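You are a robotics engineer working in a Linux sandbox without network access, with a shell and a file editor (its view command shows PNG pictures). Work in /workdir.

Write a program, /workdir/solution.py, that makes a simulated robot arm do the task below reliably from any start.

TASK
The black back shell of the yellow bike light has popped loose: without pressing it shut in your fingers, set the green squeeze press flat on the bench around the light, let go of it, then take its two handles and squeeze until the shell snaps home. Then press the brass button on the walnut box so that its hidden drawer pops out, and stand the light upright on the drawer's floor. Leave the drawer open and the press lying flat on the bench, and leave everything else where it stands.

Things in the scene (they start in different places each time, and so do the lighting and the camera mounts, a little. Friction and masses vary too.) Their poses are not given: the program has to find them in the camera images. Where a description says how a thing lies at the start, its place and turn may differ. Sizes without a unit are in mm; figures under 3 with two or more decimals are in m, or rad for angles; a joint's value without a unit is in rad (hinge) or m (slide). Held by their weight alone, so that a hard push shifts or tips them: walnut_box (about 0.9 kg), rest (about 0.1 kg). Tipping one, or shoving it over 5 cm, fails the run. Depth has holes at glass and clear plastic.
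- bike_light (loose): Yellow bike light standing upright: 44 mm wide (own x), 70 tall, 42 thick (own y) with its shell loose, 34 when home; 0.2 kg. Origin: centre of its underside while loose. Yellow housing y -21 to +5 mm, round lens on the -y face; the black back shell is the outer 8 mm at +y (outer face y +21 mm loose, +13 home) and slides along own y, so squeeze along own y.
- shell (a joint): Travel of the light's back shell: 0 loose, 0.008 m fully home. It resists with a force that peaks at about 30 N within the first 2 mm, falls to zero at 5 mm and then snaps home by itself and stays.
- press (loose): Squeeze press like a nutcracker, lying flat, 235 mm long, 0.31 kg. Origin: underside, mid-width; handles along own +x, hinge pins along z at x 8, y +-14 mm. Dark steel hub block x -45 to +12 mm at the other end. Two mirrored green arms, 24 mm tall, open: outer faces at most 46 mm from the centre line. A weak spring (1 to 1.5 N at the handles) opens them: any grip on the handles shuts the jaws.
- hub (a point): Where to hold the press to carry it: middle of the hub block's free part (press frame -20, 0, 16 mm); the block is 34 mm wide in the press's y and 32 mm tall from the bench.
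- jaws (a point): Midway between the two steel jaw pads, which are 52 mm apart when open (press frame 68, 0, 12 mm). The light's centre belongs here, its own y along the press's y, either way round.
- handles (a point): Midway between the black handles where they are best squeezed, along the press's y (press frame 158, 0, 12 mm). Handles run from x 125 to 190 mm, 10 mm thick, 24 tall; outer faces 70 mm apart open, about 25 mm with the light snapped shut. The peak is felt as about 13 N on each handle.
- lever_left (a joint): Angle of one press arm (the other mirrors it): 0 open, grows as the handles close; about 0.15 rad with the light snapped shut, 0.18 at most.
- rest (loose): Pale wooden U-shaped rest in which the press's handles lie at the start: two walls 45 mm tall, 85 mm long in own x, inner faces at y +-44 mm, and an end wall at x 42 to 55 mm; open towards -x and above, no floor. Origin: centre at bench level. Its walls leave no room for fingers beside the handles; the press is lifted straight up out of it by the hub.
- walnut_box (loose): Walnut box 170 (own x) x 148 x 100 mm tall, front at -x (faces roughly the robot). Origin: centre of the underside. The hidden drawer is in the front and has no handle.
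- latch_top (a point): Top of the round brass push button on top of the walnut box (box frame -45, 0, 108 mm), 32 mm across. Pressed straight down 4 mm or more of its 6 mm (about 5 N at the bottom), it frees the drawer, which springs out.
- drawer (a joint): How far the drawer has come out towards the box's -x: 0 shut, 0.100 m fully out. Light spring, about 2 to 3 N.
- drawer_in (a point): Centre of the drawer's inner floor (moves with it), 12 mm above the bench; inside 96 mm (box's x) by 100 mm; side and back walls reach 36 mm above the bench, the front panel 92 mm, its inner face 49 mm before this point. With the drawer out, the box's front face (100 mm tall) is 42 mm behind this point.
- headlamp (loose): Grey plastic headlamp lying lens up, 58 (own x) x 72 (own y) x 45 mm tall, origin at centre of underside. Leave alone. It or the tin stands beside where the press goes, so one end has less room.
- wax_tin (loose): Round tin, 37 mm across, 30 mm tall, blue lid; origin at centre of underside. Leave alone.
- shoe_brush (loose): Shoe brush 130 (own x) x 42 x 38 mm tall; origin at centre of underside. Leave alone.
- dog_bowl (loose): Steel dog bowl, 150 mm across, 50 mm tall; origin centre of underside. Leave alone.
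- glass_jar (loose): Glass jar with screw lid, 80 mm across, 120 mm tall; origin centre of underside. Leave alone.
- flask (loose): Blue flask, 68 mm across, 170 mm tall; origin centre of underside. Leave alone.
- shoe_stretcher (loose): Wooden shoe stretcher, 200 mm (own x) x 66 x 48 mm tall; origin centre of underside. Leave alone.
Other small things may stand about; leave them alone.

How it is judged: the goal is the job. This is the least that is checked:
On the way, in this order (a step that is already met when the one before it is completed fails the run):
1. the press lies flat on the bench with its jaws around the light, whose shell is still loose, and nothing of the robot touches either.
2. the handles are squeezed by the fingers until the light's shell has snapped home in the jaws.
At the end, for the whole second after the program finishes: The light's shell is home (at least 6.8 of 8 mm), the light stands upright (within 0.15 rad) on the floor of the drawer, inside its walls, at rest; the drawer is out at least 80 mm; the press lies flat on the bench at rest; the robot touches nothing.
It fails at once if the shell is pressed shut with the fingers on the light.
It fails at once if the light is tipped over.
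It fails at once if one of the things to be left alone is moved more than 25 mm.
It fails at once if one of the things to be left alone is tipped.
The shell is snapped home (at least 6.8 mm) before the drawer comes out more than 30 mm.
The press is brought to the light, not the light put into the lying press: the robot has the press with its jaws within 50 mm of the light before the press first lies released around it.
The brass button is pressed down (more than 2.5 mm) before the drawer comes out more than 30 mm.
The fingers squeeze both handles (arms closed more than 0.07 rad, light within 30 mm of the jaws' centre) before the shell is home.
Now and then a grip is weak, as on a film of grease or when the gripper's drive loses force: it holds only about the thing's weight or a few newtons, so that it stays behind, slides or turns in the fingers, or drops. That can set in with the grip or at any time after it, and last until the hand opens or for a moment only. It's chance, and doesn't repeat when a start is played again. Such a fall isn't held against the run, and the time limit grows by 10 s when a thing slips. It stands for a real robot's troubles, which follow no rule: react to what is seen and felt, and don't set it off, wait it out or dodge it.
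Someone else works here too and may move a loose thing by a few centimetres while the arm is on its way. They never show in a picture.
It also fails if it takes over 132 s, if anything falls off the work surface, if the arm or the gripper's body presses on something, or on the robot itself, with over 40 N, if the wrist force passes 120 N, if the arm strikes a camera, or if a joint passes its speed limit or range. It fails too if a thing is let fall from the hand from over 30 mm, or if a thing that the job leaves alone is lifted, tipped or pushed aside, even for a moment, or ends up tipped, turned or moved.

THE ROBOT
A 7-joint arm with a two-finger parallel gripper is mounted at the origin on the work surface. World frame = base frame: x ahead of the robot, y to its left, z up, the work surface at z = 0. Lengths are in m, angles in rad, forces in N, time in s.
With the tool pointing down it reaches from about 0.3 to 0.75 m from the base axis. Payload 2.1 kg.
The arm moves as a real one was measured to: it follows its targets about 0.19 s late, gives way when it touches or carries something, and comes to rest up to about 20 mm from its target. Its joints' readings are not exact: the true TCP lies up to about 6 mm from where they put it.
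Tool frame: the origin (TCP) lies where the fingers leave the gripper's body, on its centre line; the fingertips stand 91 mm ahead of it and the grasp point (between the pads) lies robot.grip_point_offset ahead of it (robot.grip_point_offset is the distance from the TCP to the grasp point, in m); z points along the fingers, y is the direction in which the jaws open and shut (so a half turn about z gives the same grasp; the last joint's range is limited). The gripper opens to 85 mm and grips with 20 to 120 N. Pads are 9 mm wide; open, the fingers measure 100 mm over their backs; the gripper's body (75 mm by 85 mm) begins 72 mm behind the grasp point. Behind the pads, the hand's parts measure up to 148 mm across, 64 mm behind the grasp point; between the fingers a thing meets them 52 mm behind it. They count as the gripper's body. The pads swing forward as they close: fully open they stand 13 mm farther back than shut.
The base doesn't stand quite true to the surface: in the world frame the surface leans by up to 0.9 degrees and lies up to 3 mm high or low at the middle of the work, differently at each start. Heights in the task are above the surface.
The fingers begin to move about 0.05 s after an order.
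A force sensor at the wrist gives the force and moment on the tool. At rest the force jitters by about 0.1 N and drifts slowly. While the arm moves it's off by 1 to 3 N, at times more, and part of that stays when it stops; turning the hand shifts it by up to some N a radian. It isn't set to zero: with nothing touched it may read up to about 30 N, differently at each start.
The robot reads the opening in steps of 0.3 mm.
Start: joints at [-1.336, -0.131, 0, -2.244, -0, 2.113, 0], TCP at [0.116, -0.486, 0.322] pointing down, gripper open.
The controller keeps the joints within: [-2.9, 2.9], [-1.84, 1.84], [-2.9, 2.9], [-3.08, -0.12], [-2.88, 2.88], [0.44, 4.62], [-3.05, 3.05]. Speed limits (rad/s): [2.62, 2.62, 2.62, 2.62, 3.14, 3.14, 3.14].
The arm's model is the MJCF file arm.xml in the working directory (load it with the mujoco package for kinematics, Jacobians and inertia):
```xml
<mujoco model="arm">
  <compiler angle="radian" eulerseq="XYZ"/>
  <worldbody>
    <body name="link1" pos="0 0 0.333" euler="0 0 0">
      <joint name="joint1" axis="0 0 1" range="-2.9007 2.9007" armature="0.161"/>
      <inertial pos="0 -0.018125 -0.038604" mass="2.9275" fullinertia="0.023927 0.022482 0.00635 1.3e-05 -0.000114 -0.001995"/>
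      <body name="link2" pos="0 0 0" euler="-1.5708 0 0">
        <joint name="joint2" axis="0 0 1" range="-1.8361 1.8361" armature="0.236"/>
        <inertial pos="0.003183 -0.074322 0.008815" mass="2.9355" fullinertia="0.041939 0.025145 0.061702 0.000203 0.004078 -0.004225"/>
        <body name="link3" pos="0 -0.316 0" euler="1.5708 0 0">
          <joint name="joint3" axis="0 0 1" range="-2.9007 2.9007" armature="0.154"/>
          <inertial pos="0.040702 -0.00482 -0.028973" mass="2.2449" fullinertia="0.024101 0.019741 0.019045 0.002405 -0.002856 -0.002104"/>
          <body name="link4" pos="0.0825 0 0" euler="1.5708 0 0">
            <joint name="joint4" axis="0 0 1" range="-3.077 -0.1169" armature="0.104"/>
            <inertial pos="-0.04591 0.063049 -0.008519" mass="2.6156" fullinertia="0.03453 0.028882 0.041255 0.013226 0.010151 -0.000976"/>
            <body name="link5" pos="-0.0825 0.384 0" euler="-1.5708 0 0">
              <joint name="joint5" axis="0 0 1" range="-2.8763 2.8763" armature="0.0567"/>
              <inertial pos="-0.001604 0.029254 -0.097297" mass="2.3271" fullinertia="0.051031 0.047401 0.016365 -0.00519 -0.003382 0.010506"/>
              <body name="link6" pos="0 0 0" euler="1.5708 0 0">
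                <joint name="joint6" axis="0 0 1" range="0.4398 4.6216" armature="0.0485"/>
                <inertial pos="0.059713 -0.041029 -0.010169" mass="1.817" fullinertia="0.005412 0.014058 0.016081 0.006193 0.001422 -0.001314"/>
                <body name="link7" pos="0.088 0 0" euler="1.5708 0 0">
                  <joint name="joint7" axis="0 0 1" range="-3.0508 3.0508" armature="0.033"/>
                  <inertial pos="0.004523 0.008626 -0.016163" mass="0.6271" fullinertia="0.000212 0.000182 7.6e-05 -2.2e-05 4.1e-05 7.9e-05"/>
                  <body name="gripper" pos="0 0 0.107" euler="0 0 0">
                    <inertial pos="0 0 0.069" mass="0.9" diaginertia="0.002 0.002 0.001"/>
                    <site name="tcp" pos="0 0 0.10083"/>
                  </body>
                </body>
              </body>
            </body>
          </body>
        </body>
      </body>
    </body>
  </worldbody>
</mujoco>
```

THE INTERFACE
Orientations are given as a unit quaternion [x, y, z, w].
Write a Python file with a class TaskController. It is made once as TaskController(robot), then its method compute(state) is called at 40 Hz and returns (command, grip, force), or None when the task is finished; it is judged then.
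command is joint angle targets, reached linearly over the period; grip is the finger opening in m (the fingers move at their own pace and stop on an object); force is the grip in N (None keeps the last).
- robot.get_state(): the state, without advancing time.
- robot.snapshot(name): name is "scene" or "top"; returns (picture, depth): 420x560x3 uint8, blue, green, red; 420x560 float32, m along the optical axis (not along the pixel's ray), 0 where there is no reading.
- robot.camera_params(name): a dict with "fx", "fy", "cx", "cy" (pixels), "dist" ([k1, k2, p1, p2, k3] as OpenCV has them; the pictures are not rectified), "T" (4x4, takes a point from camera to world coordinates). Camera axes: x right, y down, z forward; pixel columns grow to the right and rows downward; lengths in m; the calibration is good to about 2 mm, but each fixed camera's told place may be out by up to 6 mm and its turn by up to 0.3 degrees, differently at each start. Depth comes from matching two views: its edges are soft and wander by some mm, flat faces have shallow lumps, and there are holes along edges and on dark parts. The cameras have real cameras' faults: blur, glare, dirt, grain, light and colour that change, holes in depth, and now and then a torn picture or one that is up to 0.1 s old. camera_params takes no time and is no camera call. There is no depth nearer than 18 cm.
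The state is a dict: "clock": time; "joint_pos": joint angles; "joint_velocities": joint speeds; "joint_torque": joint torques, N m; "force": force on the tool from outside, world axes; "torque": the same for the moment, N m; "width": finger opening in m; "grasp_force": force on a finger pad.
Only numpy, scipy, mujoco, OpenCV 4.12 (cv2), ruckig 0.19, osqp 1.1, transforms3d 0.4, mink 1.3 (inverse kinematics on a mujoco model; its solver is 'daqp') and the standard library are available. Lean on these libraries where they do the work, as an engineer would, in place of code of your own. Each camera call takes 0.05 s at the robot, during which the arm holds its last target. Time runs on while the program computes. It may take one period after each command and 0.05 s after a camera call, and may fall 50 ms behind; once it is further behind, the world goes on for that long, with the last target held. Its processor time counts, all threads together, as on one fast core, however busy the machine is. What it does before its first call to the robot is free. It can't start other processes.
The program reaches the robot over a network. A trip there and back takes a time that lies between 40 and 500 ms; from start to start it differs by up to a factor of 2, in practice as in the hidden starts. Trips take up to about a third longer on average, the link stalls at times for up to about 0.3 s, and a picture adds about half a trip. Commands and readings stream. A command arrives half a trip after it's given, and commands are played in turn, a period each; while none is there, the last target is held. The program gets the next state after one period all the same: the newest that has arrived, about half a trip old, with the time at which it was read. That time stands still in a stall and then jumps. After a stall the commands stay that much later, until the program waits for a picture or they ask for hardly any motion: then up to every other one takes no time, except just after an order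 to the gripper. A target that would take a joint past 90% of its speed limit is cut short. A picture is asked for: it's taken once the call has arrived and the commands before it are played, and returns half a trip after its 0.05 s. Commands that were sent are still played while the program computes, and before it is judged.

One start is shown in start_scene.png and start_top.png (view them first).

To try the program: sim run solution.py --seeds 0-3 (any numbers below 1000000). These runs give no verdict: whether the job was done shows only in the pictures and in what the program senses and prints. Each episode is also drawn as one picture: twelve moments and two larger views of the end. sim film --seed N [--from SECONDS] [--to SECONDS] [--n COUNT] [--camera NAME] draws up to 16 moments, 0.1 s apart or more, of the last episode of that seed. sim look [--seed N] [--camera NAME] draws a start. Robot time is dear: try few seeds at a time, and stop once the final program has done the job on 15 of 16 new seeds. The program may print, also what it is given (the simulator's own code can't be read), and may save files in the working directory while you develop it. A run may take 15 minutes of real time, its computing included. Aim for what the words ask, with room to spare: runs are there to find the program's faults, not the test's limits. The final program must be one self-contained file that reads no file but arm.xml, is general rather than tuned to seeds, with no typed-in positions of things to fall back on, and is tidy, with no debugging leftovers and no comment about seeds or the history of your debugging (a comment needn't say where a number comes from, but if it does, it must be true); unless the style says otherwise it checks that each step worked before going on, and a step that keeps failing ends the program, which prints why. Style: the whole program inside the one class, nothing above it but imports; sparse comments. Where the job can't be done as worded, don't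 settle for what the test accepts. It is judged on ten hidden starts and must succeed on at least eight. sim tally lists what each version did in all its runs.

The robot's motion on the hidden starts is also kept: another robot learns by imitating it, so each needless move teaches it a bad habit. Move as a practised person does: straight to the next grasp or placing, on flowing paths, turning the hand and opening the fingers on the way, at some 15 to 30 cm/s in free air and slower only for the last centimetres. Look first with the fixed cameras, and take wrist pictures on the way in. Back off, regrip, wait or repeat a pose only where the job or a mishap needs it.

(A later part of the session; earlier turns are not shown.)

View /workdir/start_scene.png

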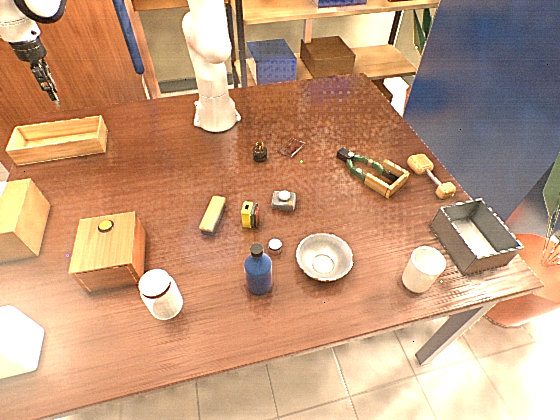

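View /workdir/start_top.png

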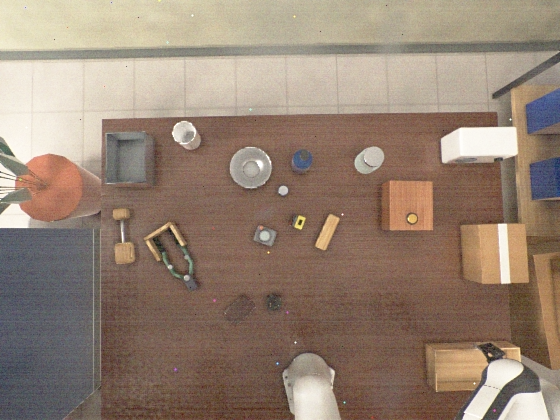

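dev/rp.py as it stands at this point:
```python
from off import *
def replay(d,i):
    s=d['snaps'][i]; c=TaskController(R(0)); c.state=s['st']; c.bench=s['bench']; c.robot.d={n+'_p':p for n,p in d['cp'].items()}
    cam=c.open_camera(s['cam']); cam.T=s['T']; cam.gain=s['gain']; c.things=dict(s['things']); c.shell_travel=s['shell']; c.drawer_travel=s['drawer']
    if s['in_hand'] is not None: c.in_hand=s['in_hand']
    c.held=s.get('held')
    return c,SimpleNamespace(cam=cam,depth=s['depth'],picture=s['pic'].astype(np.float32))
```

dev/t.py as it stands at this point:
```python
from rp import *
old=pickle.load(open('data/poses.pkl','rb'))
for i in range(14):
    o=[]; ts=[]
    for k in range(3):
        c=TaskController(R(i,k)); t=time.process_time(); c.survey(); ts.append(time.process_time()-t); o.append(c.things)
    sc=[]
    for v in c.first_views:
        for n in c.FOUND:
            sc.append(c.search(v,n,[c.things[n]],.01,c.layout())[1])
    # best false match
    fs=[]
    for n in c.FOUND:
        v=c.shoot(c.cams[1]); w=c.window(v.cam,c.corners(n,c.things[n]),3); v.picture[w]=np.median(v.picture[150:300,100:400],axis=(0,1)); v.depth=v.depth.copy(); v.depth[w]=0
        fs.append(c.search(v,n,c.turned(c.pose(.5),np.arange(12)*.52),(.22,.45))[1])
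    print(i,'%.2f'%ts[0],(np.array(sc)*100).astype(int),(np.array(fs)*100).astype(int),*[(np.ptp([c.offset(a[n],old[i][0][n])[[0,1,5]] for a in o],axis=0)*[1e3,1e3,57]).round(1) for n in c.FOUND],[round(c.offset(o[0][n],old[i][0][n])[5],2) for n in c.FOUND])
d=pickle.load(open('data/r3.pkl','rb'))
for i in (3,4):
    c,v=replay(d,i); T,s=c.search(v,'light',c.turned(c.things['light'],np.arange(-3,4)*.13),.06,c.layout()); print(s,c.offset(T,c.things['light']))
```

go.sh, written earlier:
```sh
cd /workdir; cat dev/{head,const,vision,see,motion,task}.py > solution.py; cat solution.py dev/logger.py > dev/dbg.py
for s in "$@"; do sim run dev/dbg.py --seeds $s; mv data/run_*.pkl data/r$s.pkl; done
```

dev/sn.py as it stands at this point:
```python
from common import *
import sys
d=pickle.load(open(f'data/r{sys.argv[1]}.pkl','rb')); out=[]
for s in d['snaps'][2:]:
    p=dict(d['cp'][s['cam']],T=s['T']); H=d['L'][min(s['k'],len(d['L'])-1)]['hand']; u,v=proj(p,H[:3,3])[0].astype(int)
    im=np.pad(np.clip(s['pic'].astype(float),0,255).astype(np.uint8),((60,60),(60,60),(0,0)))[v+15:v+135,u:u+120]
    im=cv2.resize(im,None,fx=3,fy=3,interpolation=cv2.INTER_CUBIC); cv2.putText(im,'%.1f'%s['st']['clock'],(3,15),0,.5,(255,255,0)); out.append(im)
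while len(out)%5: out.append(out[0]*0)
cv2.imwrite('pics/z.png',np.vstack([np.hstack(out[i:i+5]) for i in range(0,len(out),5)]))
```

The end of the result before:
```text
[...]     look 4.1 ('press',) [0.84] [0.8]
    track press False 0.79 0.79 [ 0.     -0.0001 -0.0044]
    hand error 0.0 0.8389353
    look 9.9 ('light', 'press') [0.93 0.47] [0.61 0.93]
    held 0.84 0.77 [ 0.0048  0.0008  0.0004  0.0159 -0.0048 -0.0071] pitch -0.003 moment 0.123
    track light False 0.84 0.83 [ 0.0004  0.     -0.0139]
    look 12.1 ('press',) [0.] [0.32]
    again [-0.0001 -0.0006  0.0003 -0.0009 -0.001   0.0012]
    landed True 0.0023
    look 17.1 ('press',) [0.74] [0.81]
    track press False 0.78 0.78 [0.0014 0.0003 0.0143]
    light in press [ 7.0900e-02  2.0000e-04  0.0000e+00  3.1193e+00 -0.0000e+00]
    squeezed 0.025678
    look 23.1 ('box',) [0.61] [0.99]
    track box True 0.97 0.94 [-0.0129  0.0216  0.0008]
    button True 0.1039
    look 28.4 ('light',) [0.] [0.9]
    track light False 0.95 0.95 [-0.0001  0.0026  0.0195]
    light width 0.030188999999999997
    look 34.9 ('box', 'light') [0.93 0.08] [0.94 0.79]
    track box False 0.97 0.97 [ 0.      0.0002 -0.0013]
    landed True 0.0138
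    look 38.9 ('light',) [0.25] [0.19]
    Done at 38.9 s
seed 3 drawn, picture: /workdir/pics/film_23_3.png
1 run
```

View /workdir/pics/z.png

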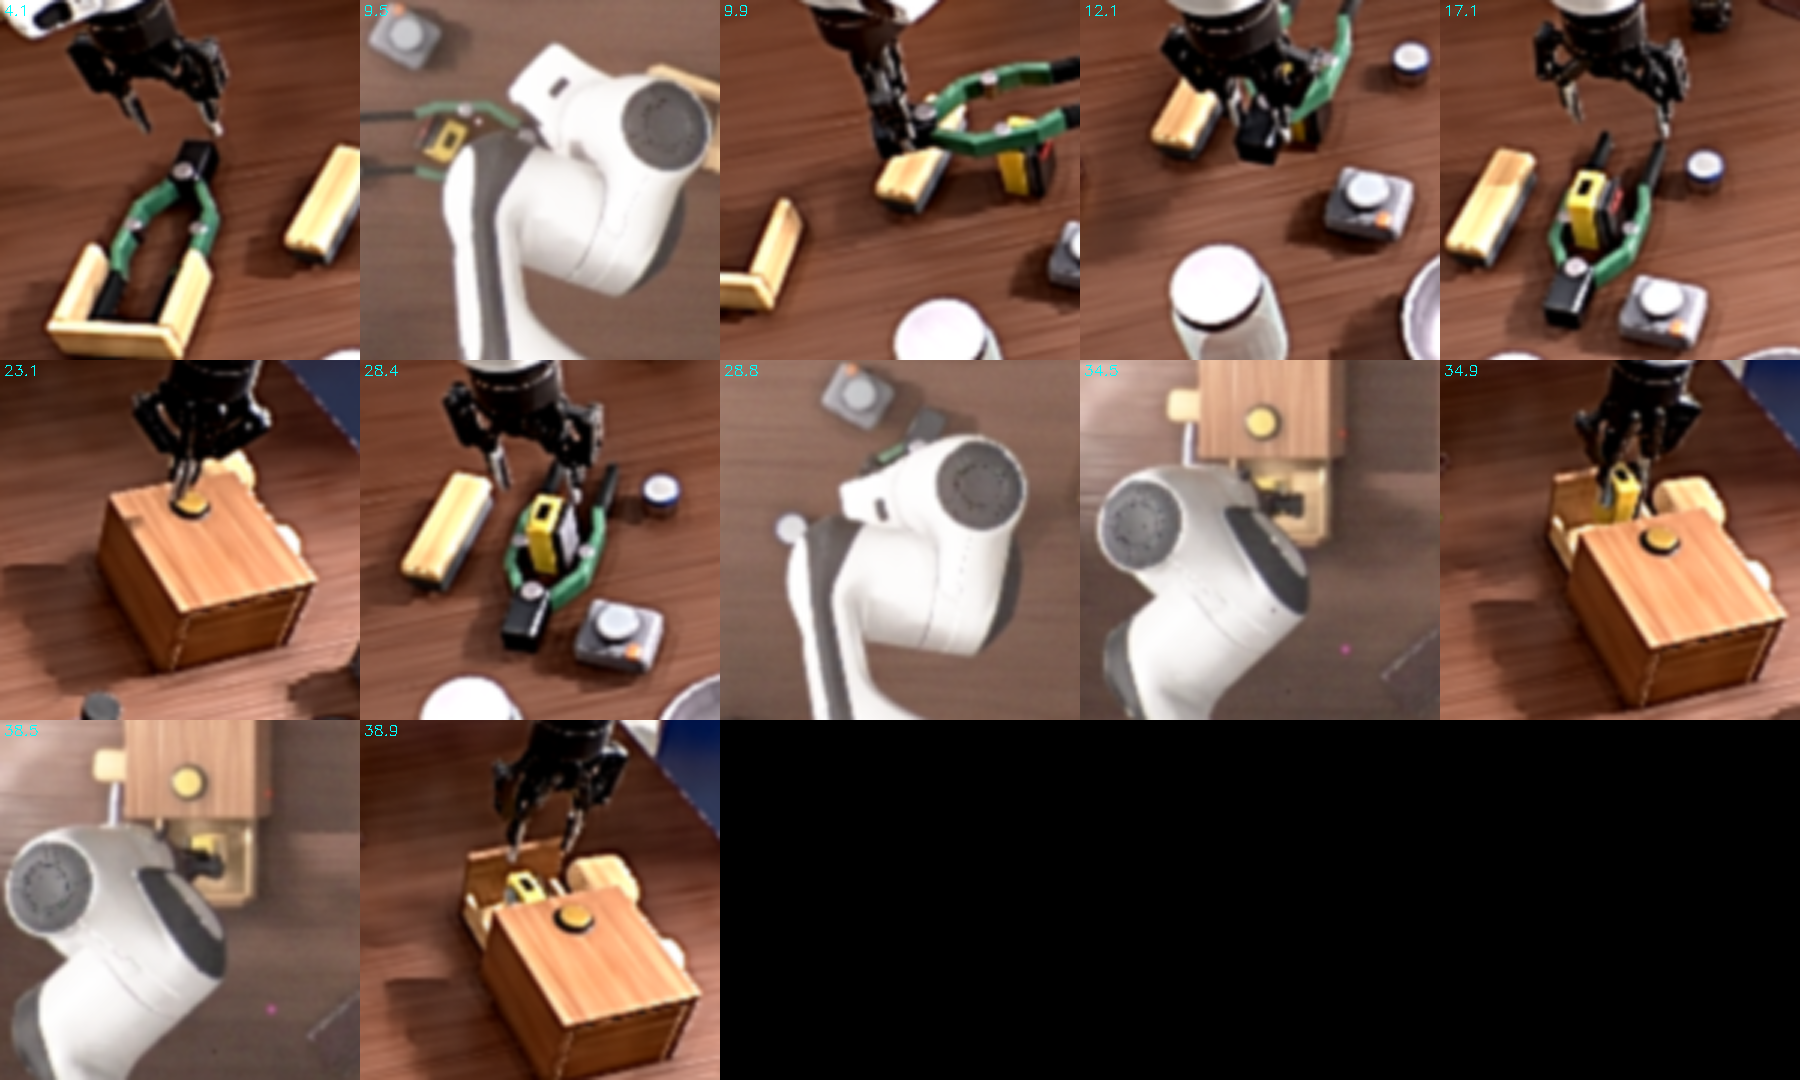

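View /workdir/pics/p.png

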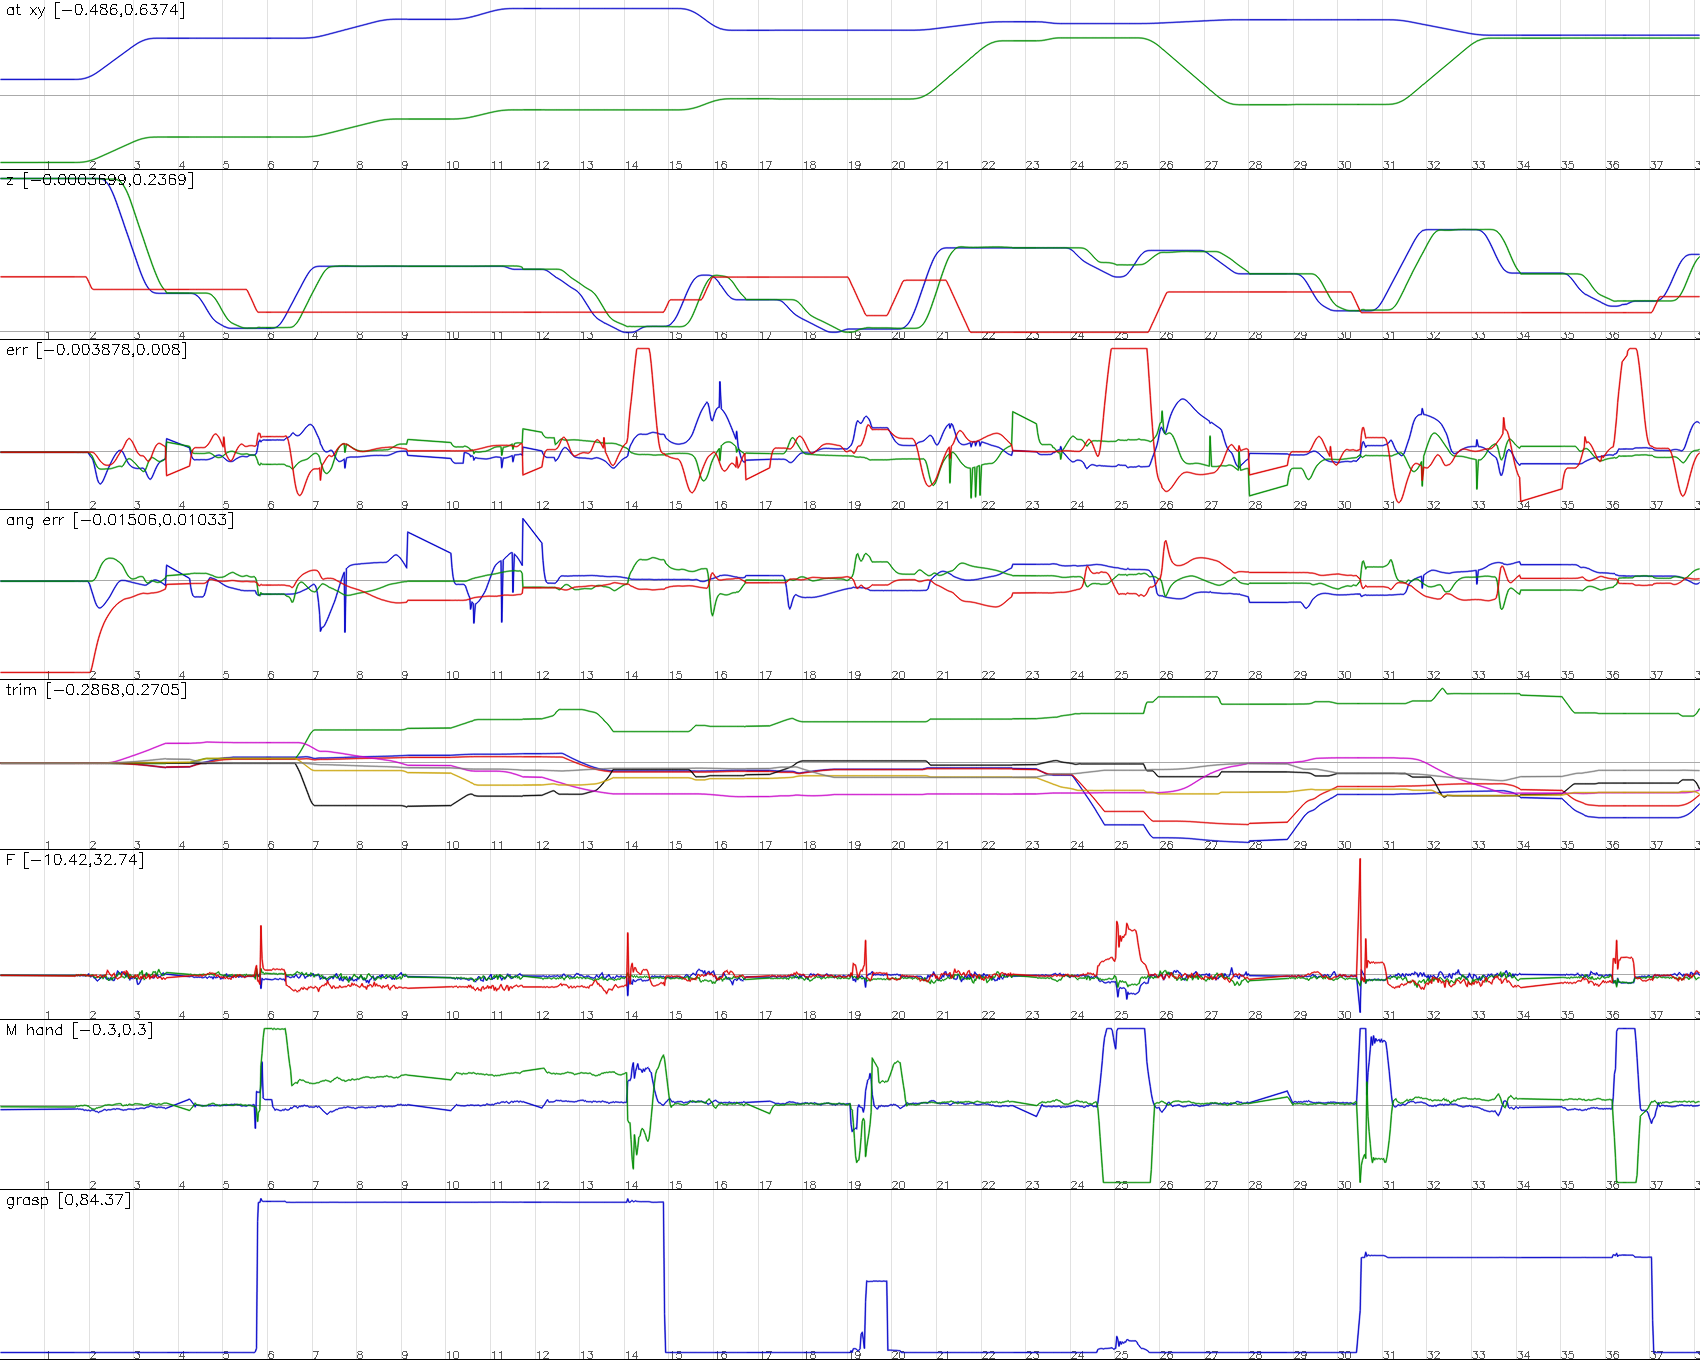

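```bash
cd /workdir; export OMP_NUM_THREADS=1 OPENBLAS_NUM_THREADS=1; bash dev/go.sh 0 2 4 6 | grep -v -e '^1 run' -e printed; cat > dev/t.py <<'E'
from rp import *
out=[]
for f in (3,0,2,6):
  d=pickle.load(open(f'data/r{f}.pkl','rb')); idx=[i for i,s in enumerate(d['snaps']) if s['drawer']>0][:2]; row=[]
  for i in idx:
    c,v=replay(d,i); B=c.things['box']; u,w=c.project(v.cam,c.apply(B,[-.09,0,.05]))[0].astype(int); win=np.s_[w-45:w+45,u-45:u+45]
    lay=c.layout(); c.stage(lay); g=c.render(v.cam,win)[0][0]
    h=cv2.applyColorMap(np.clip(np.nan_to_num(c.cloud(v,win)[...,2])/.12*255,0,255).astype(np.uint8),cv2.COLORMAP_TURBO)
    row+=[cv2.resize(a,(300,300),interpolation=cv2.INTER_CUBIC if k==0 else 0) for k,a in enumerate((np.clip(v.picture[win],0,255).astype(np.uint8),h,cv2.applyColorMap((g*37%255).astype(np.uint8),cv2.COLORMAP_JET)))]
  if row: out.append(np.hstack(row))
cv2.imwrite('pics/z.png',np.vstack(out))
E
python dev/t.py
```

View /workdir/pics/z.png

```text
seed 0: stopped at 45.78 s: the program stopped with an error, or used up its computing time (45.78 s, 7.0 s of it while the program computed)
  peaks (forces smoothed over 0.04 s; joint_speed as a share of its limit): {'wrist_N': 6.38, 'joint_speed': 0.53}
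    Traceback (most recent call last):
      File "/workdir/dev/dbg.py", line 1073, in compute
        pickle.dump(dict(L=s.L,snaps=s.snaps,things=s.things,cp={n:s.robot.camera_params(n) for n in ('top','scene')}),open('/workdir/data/run_%d.pkl'%s.t0,'wb'))
        ~~~~~~~~~~~^^^^^^^^^^^^^^^^^^^^^^^^^^^^^^^^^^^^^^^^^^^^^^^^^^^^^^^^^^^^^^^^^^^^^^^^^^^^^^^^^^^^^^^^^^^^^^^^^^^^^^^^^^^^^^^^^^^^^^^^^^^^^^^^^^^^^^^^^^^^^^^
    OSError: [Errno 27] File too large
    plan 1.87 room 0.0161 [ 0.068 -0.     0.     3.142 -0.   ] 0.158 flip 3.141592653589793 turn 0.01
    look 4.3 ('press',) [0.75] [0.83]
    track press False 0.77 0.77 [-0.0002 -0.0002  0.0058]
    hand error -5.5 0.7958804
    look 10.1 ('press',) [0.03] [0.67]
    held 0.79 0.7 [ 0.0119  0.0069 -0.0003  0.0111 -0.0224  0.0032] pitch -0.021 moment 0.002
    look 11.0 ('press',) [0.06] [0.69]
    held 0.78 0.71 [ 0.0002  0.     -0.0007  0.0042 -0.0014 -0.0019] pitch -0.022 moment 0.019
    look 11.9 ('press',) [0.06] [0.69]
    held 0.78 0.69 [-0.0001 -0.0001  0.0003 -0.0061  0.0004  0.0026] pitch -0.022 moment 0.010
    look 12.8 ('press',) [0.05] [0.68]
    held 0.79 0.72 [ 0.     -0.0002 -0.0005 -0.0045 -0.0096 -0.0029] pitch -0.032 moment 0.018
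    look 13.7 ('press',) [0.04] [0.67]
    held 0.77 0.7 [ 0.0001  0.0005 -0.0005  0.0149  0.0098  0.0061] pitch -0.022 moment 0.015
    look 14.6 ('press',) [0.03] [0.67]
    held 0.78 0.72 [ 0.0001  0.0002  0.0008  0.0112  0.007  -0.0023] pitch -0.015 moment 0.009
    look 15.5 ('press',) [0.03] [0.66]
    held 0.74 0.68 [ 0.0001  0.0002 -0.     -0.0024  0.012   0.0092] pitch -0.003 moment 0.012
    look 16.4 ('press',) [0.03] [0.66]
    held 0.81 0.74 [-0.0004 -0.0003 -0.0008 -0.0058 -0.0039  0.0008] pitch -0.007 moment 0.018
    look 17.2 ('press',) [0.02] [0.67]
    held 0.77 0.7 [-0.0003 -0.0008  0.0005 -0.0037 -0.0036  0.0012] pitch -0.011 moment 0.008
    look 18.2 ('press',) [0.02] [0.65]
    held 0.79 0.71 [ 0.0003  0.0003 -0.0003 -0.0018 -0.0043 -0.0075] pitch -0.015 moment 0.014
    look 19.1 ('press',) [0.02] [0.65]
    held 0.74 0.67 [0.0005 0.001  0.     0.0026 0.0056 0.0005] pitch -0.009 moment 0.016
    look 20.0 ('press',) [0.02] [0.65]
    held 0.78 0.71 [-0.0005 -0.0008  0.0003  0.0045 -0.0009  0.0013] pitch -0.010 moment 0.017
    look 20.9 ('press',) [0.02] [0.65]
    held 0.77 0.71 [-0.0003 -0.0006  0.0001 -0.0024 -0.008   0.0004] pitch -0.018 moment 0.015
    look 21.8 ('press',) [0.02] [0.66]
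    held 0.79 0.7 [ 0.0004 -0.0006 -0.0004 -0.0021  0.0015  0.0035] pitch -0.017 moment 0.011
    look 22.7 ('press',) [0.02] [0.66]
    held 0.76 0.67 [ 0.0004  0.0014 -0.0003  0.0001  0.0064 -0.0035] pitch -0.010 moment 0.013
    look 23.6 ('press',) [0.02] [0.65]
    held 0.77 0.69 [-0.0003  0.0001 -0.0004 -0.0005 -0.0058  0.0015] pitch -0.016 moment 0.013
    look 24.5 ('press',) [0.02] [0.65]
    held 0.78 0.7 [-0.0003 -0.0007  0.0004  0.0059 -0.0065 -0.0005] pitch -0.023 moment 0.017
    look 25.4 ('press',) [0.02] [0.66]
    held 0.77 0.68 [ 0.0001  0.0004 -0.0001  0.0023  0.0091 -0.0006] pitch -0.014 moment 0.021
    look 26.2 ('press',) [0.02] [0.66]
    held 0.77 0.68 [-0.0001 -0.0005  0.0001 -0.0143 -0.0042  0.0004] pitch -0.018 moment 0.020
    look 27.3 ('press',) [0.02] [0.66]
    held 0.79 0.69 [ 0.0002  0.0008 -0.0005  0.0042 -0.0015 -0.0053] pitch -0.019 moment 0.019
    look 28.2 ('press',) [0.02] [0.66]
    held 0.79 0.71 [-0.0008 -0.0016  0.001  -0.0027 -0.0061  0.0081] pitch -0.025 moment 0.016
    look 29.1 ('press',) [0.02] [0.66]
    held 0.76 0.67 [ 0.001   0.0009 -0.0001  0.0031  0.0091 -0.0069] pitch -0.016 moment 0.016
    look 30.0 ('press',) [0.02] [0.66]
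    held 0.78 0.69 [-0.      0.0004 -0.0005 -0.0074 -0.0034 -0.0023] pitch -0.020 moment 0.011
    look 31.0 ('press',) [0.02] [0.66]
    held 0.75 0.67 [-0.0004  0.0011  0.      0.0184  0.0035 -0.0016] pitch -0.016 moment 0.016
    look 31.9 ('press',) [0.02] [0.66]
    held 0.79 0.68 [ 0.0002 -0.0005  0.0002 -0.0128 -0.0005 -0.0019] pitch -0.017 moment 0.015
    look 32.8 ('press',) [0.03] [0.66]
    held 0.77 0.69 [ 0.0004  0.0001 -0.0003  0.0074  0.0022  0.0033] pitch -0.014 moment 0.014
    look 33.6 ('light', 'press') [0.   0.03] [0.98 0.66]
    held 0.78 0.72 [ 0.     -0.0002 -0.0004 -0.0046 -0.0059 -0.0013] pitch -0.020 moment 0.017
    track light False 0.95 0.95 [-0.0003  0.     -0.0237]
    look 34.5 ('press',) [0.02] [0.66]
    held 0.78 0.68 [-0.0005 -0.0005  0.      0.0041 -0.0003  0.0074] pitch -0.021 moment 0.013
    look 35.5 ('press',) [0.02] [0.64]
    held 0.77 0.69 [ 0.0001  0.0003  0.0002  0.0006 -0.0059 -0.0069] pitch -0.026 moment 0.014
    look 36.3 ('press',) [0.02] [0.64]
    held 0.77 0.66 [-0.0004 -0.0014  0.0001 -0.0155 -0.002   0.0081] pitch -0.029 moment 0.011
    look 37.2 ('press',) [0.01] [0.63]
    held 0.77 0.67 [ 0.0002  0.0006  0.0001  0.0049 -0.0028 -0.009 ] pitch -0.031 moment 0.009
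    look 38.1 ('press',) [0.01] [0.63]
    held 0.72 0.63 [ 0.0006  0.0004  0.0001  0.0006 -0.0004 -0.0046] pitch -0.032 moment 0.010
    look 39.1 ('press',) [0.01] [0.63]
    held 0.79 0.68 [ 0.0004  0.0005 -0.0001  0.0072  0.0091 -0.0002] pitch -0.023 moment 0.011
    look 40.0 ('press',) [0.01] [0.62]
    held 0.73 0.65 [ 0.0002  0.0002  0.0003  0.0021  0.0115 -0.0006] pitch -0.011 moment 0.008
    look 40.8 ('press',) [0.01] [0.62]
    held 0.77 0.67 [-0.0002  0.0001 -0.0003  0.0084  0.0093  0.0117] pitch -0.002 moment 0.004
    look 41.8 ('press',) [0.] [0.61]
    held 0.78 0.71 [-0.0005 -0.0006  0.0004 -0.0031 -0.0127 -0.0047] pitch -0.015 moment -0.001
    look 42.8 ('press',) [0.] [0.6]
    held 0.72 0.63 [-0.0005 -0.0002  0.0004 -0.004   0.0031  0.0023] pitch -0.012 moment 0.001
    look 43.7 ('press',) [0.] [0.58]
    held 0.71 0.6 [-0.0004  0.      0.0005  0.0115  0.0079  0.0034] pitch -0.004 moment -0.002
    look 44.5 ('press',) [0.] [0.57]
    held 0.76 0.67 [-0.0005 -0.0004  0.0004 -0.01   -0.0101 -0.0056] pitch -0.014 moment -0.005
    look 45.4 ('press',) [0.] [0.56]
    held 0.74 0.63 [-0.0009 -0.0006  0.0006 -0.0082 -0.0076 -0.001 ] pitch -0.021 moment -0.006
seed 0 drawn, picture: /workdir/pics/film_24_0.png
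seed 2: ran (39.89 s, 2.09 s of it while the program computed)
  peaks (forces smoothed over 0.04 s; joint_speed as a share of its limit): {'wrist_N': 15.53, 'joint_speed': 0.49}; upsets: ['walnut_box was moved 19 mm at 22.2 s']
    plan 1.02 room 0.0159 [-0.068  0.     0.     0.    -0.   ] 0.158 flip 0 turn 0.93
    look 6.0 ('press',) [0.69] [0.94]
    track press False 0.85 0.85 [0.0003 0.0001 0.001 ]
    hand error 0.0 0.99078786
    look 11.7 ('light', 'press') [0.97 0.6 ] [0.55 0.94]
    held 0.81 0.74 [ 0.0043  0.0035 -0.0013  0.0313 -0.024   0.0115] pitch -0.023 moment 0.219
    track light False 0.93 0.93 [-0.0007 -0.0003 -0.0078]
    landed True 0.0002
    look 17.2 ('press',) [0.07] [0.66]
    track press False 0.69 0.69 [-0.0003 -0.0005 -0.0061]
    light in press [0.0666 0.002  0.     0.0144 0.    ]
    squeezed 0.024637
    look 23.4 ('box',) [0.47] [0.99]
    track box True 0.99 0.96 [ 0.0166 -0.009   0.0007]
    button True 0.107
    look 28.3 ('light',) [0.] [0.79]
    track light False 0.89 0.89 [-0.0014  0.001   0.0027]
    light width 0.030535999999999997
    look 34.5 ('box', 'light') [0.97 0.  ] [0.99 0.8 ]
    track box False 0.98 0.98 [ 0.0001 -0.0002 -0.0016]
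    landed True 0.0124
    look 38.3 ('light',) [0.01] [0.21]
    Done at 38.3 s
seed 2 drawn, picture: /workdir/pics/film_25_2.png
seed 4: ran (42.08 s, 2.19 s of it while the program computed)
  peaks (forces smoothed over 0.04 s; joint_speed as a share of its limit): {'wrist_N': 16.85, 'joint_speed': 0.37}
    plan 1.84 room 0.0149 [ 0.068  0.004  0.    -3.082 -0.   ] 0.173 flip 0 turn 0.23
    look 6.6 ('press',) [0.55] [0.94]
    track press False 0.82 0.82 [ 0.0002 -0.0002  0.007 ]
    hand error -4.5 0.95432097
    look 12.6 ('light', 'press') [0.91 0.66] [0.89 0.98]
    held 0.76 0.76 [ 0.0017  0.0075 -0.0025  0.0069  0.1276 -0.0038] pitch 0.129 moment 0.125
    track light False 0.87 0.86 [-0.0006 -0.0001 -0.0362]
    landed True 0.0034
    look 18.4 ('press',) [0.03] [0.62]
    track press True 0.71 0.71 [-0.0062 -0.0016 -0.0027]
    light in press [7.000e-02 1.500e-03 0.000e+00 3.136e+00 0.000e+00]
    squeezed 0.022902
    look 25.5 ('box',) [0.5] [0.99]
    track box False 0.97 0.97 [ 0.0004 -0.     -0.0006]
    button True 0.1093
    look 29.9 ('light',) [0.] [0.95]
    track light False 0.95 0.95 [ 0.0015 -0.0039  0.0017]
    light width 0.030535999999999997
    look 36.6 ('box', 'light') [0.95 0.  ] [0.99 0.85]
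    track box False 0.97 0.97 [-0.0005  0.      0.0004]
    landed True 0.0118
    look 40.5 ('light',) [0.08] [0.23]
    Done at 40.5 s
seed 4 drawn, picture: /workdir/pics/film_26_4.png
seed 6: ran (36.83 s, 1.8 s of it while the program computed)
  peaks (forces smoothed over 0.04 s; joint_speed as a share of its limit): {'wrist_N': 15.67, 'joint_speed': 0.31}
    plan 1.83 room 0.0142 [ 0.068  0.008  0.    -3.022 -0.   ] 0.158 flip 0 turn 0.09
    look 5.6 ('press',) [0.58] [0.89]
    track press False 0.82 0.81 [ 0.0002  0.0005 -0.0051]
    hand error -3.5 0.7979821
    look 10.6 ('light', 'press') [0.99 0.72] [0.86 0.98]
    held 0.88 0.88 [0.0008 0.004  0.0011 0.0151 0.0015 0.0098] pitch 0.003 moment 0.130
    track light False 0.86 0.84 [ 0.0001 -0.      0.0056]
    landed True 0.0005
    look 15.7 ('press',) [0.] [0.56]
    track press False 0.73 0.73 [-0.0025 -0.0024 -0.0051]
    light in press [ 6.5400e-02  2.1000e-03  0.0000e+00  3.0383e+00 -0.0000e+00]
    squeezed 0.026372
    look 21.9 ('box',) [0.61] [0.99]
    track box False 0.94 0.94 [ 0.0003 -0.0001  0.0024]
    button True 0.1063
    look 25.7 ('light',) [0.] [0.96]
    track light False 0.89 0.89 [ 0.0005 -0.0065 -0.0202]
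    light width 0.030535999999999997
    look 31.4 ('box', 'light') [0.99 0.18] [0.99 0.81]
    track box False 0.91 0.91 [ 0.     -0.     -0.0034]
    landed True 0.011
    look 35.3 ('light',) [0.42] [0.2]
    Done at 35.3 s
seed 6 drawn, picture: /workdir/pics/film_27_6.png
Traceback (most recent call last):
  File "/workdir/dev/t.py", line 4, in <module>
    d=pickle.load(open(f'data/r{f}.pkl','rb')); idx=[i for i,s in enumerate(d['snaps']) if s['drawer']>0][:2]; row=[]
_pickle.UnpicklingError: pickle data was truncated
```

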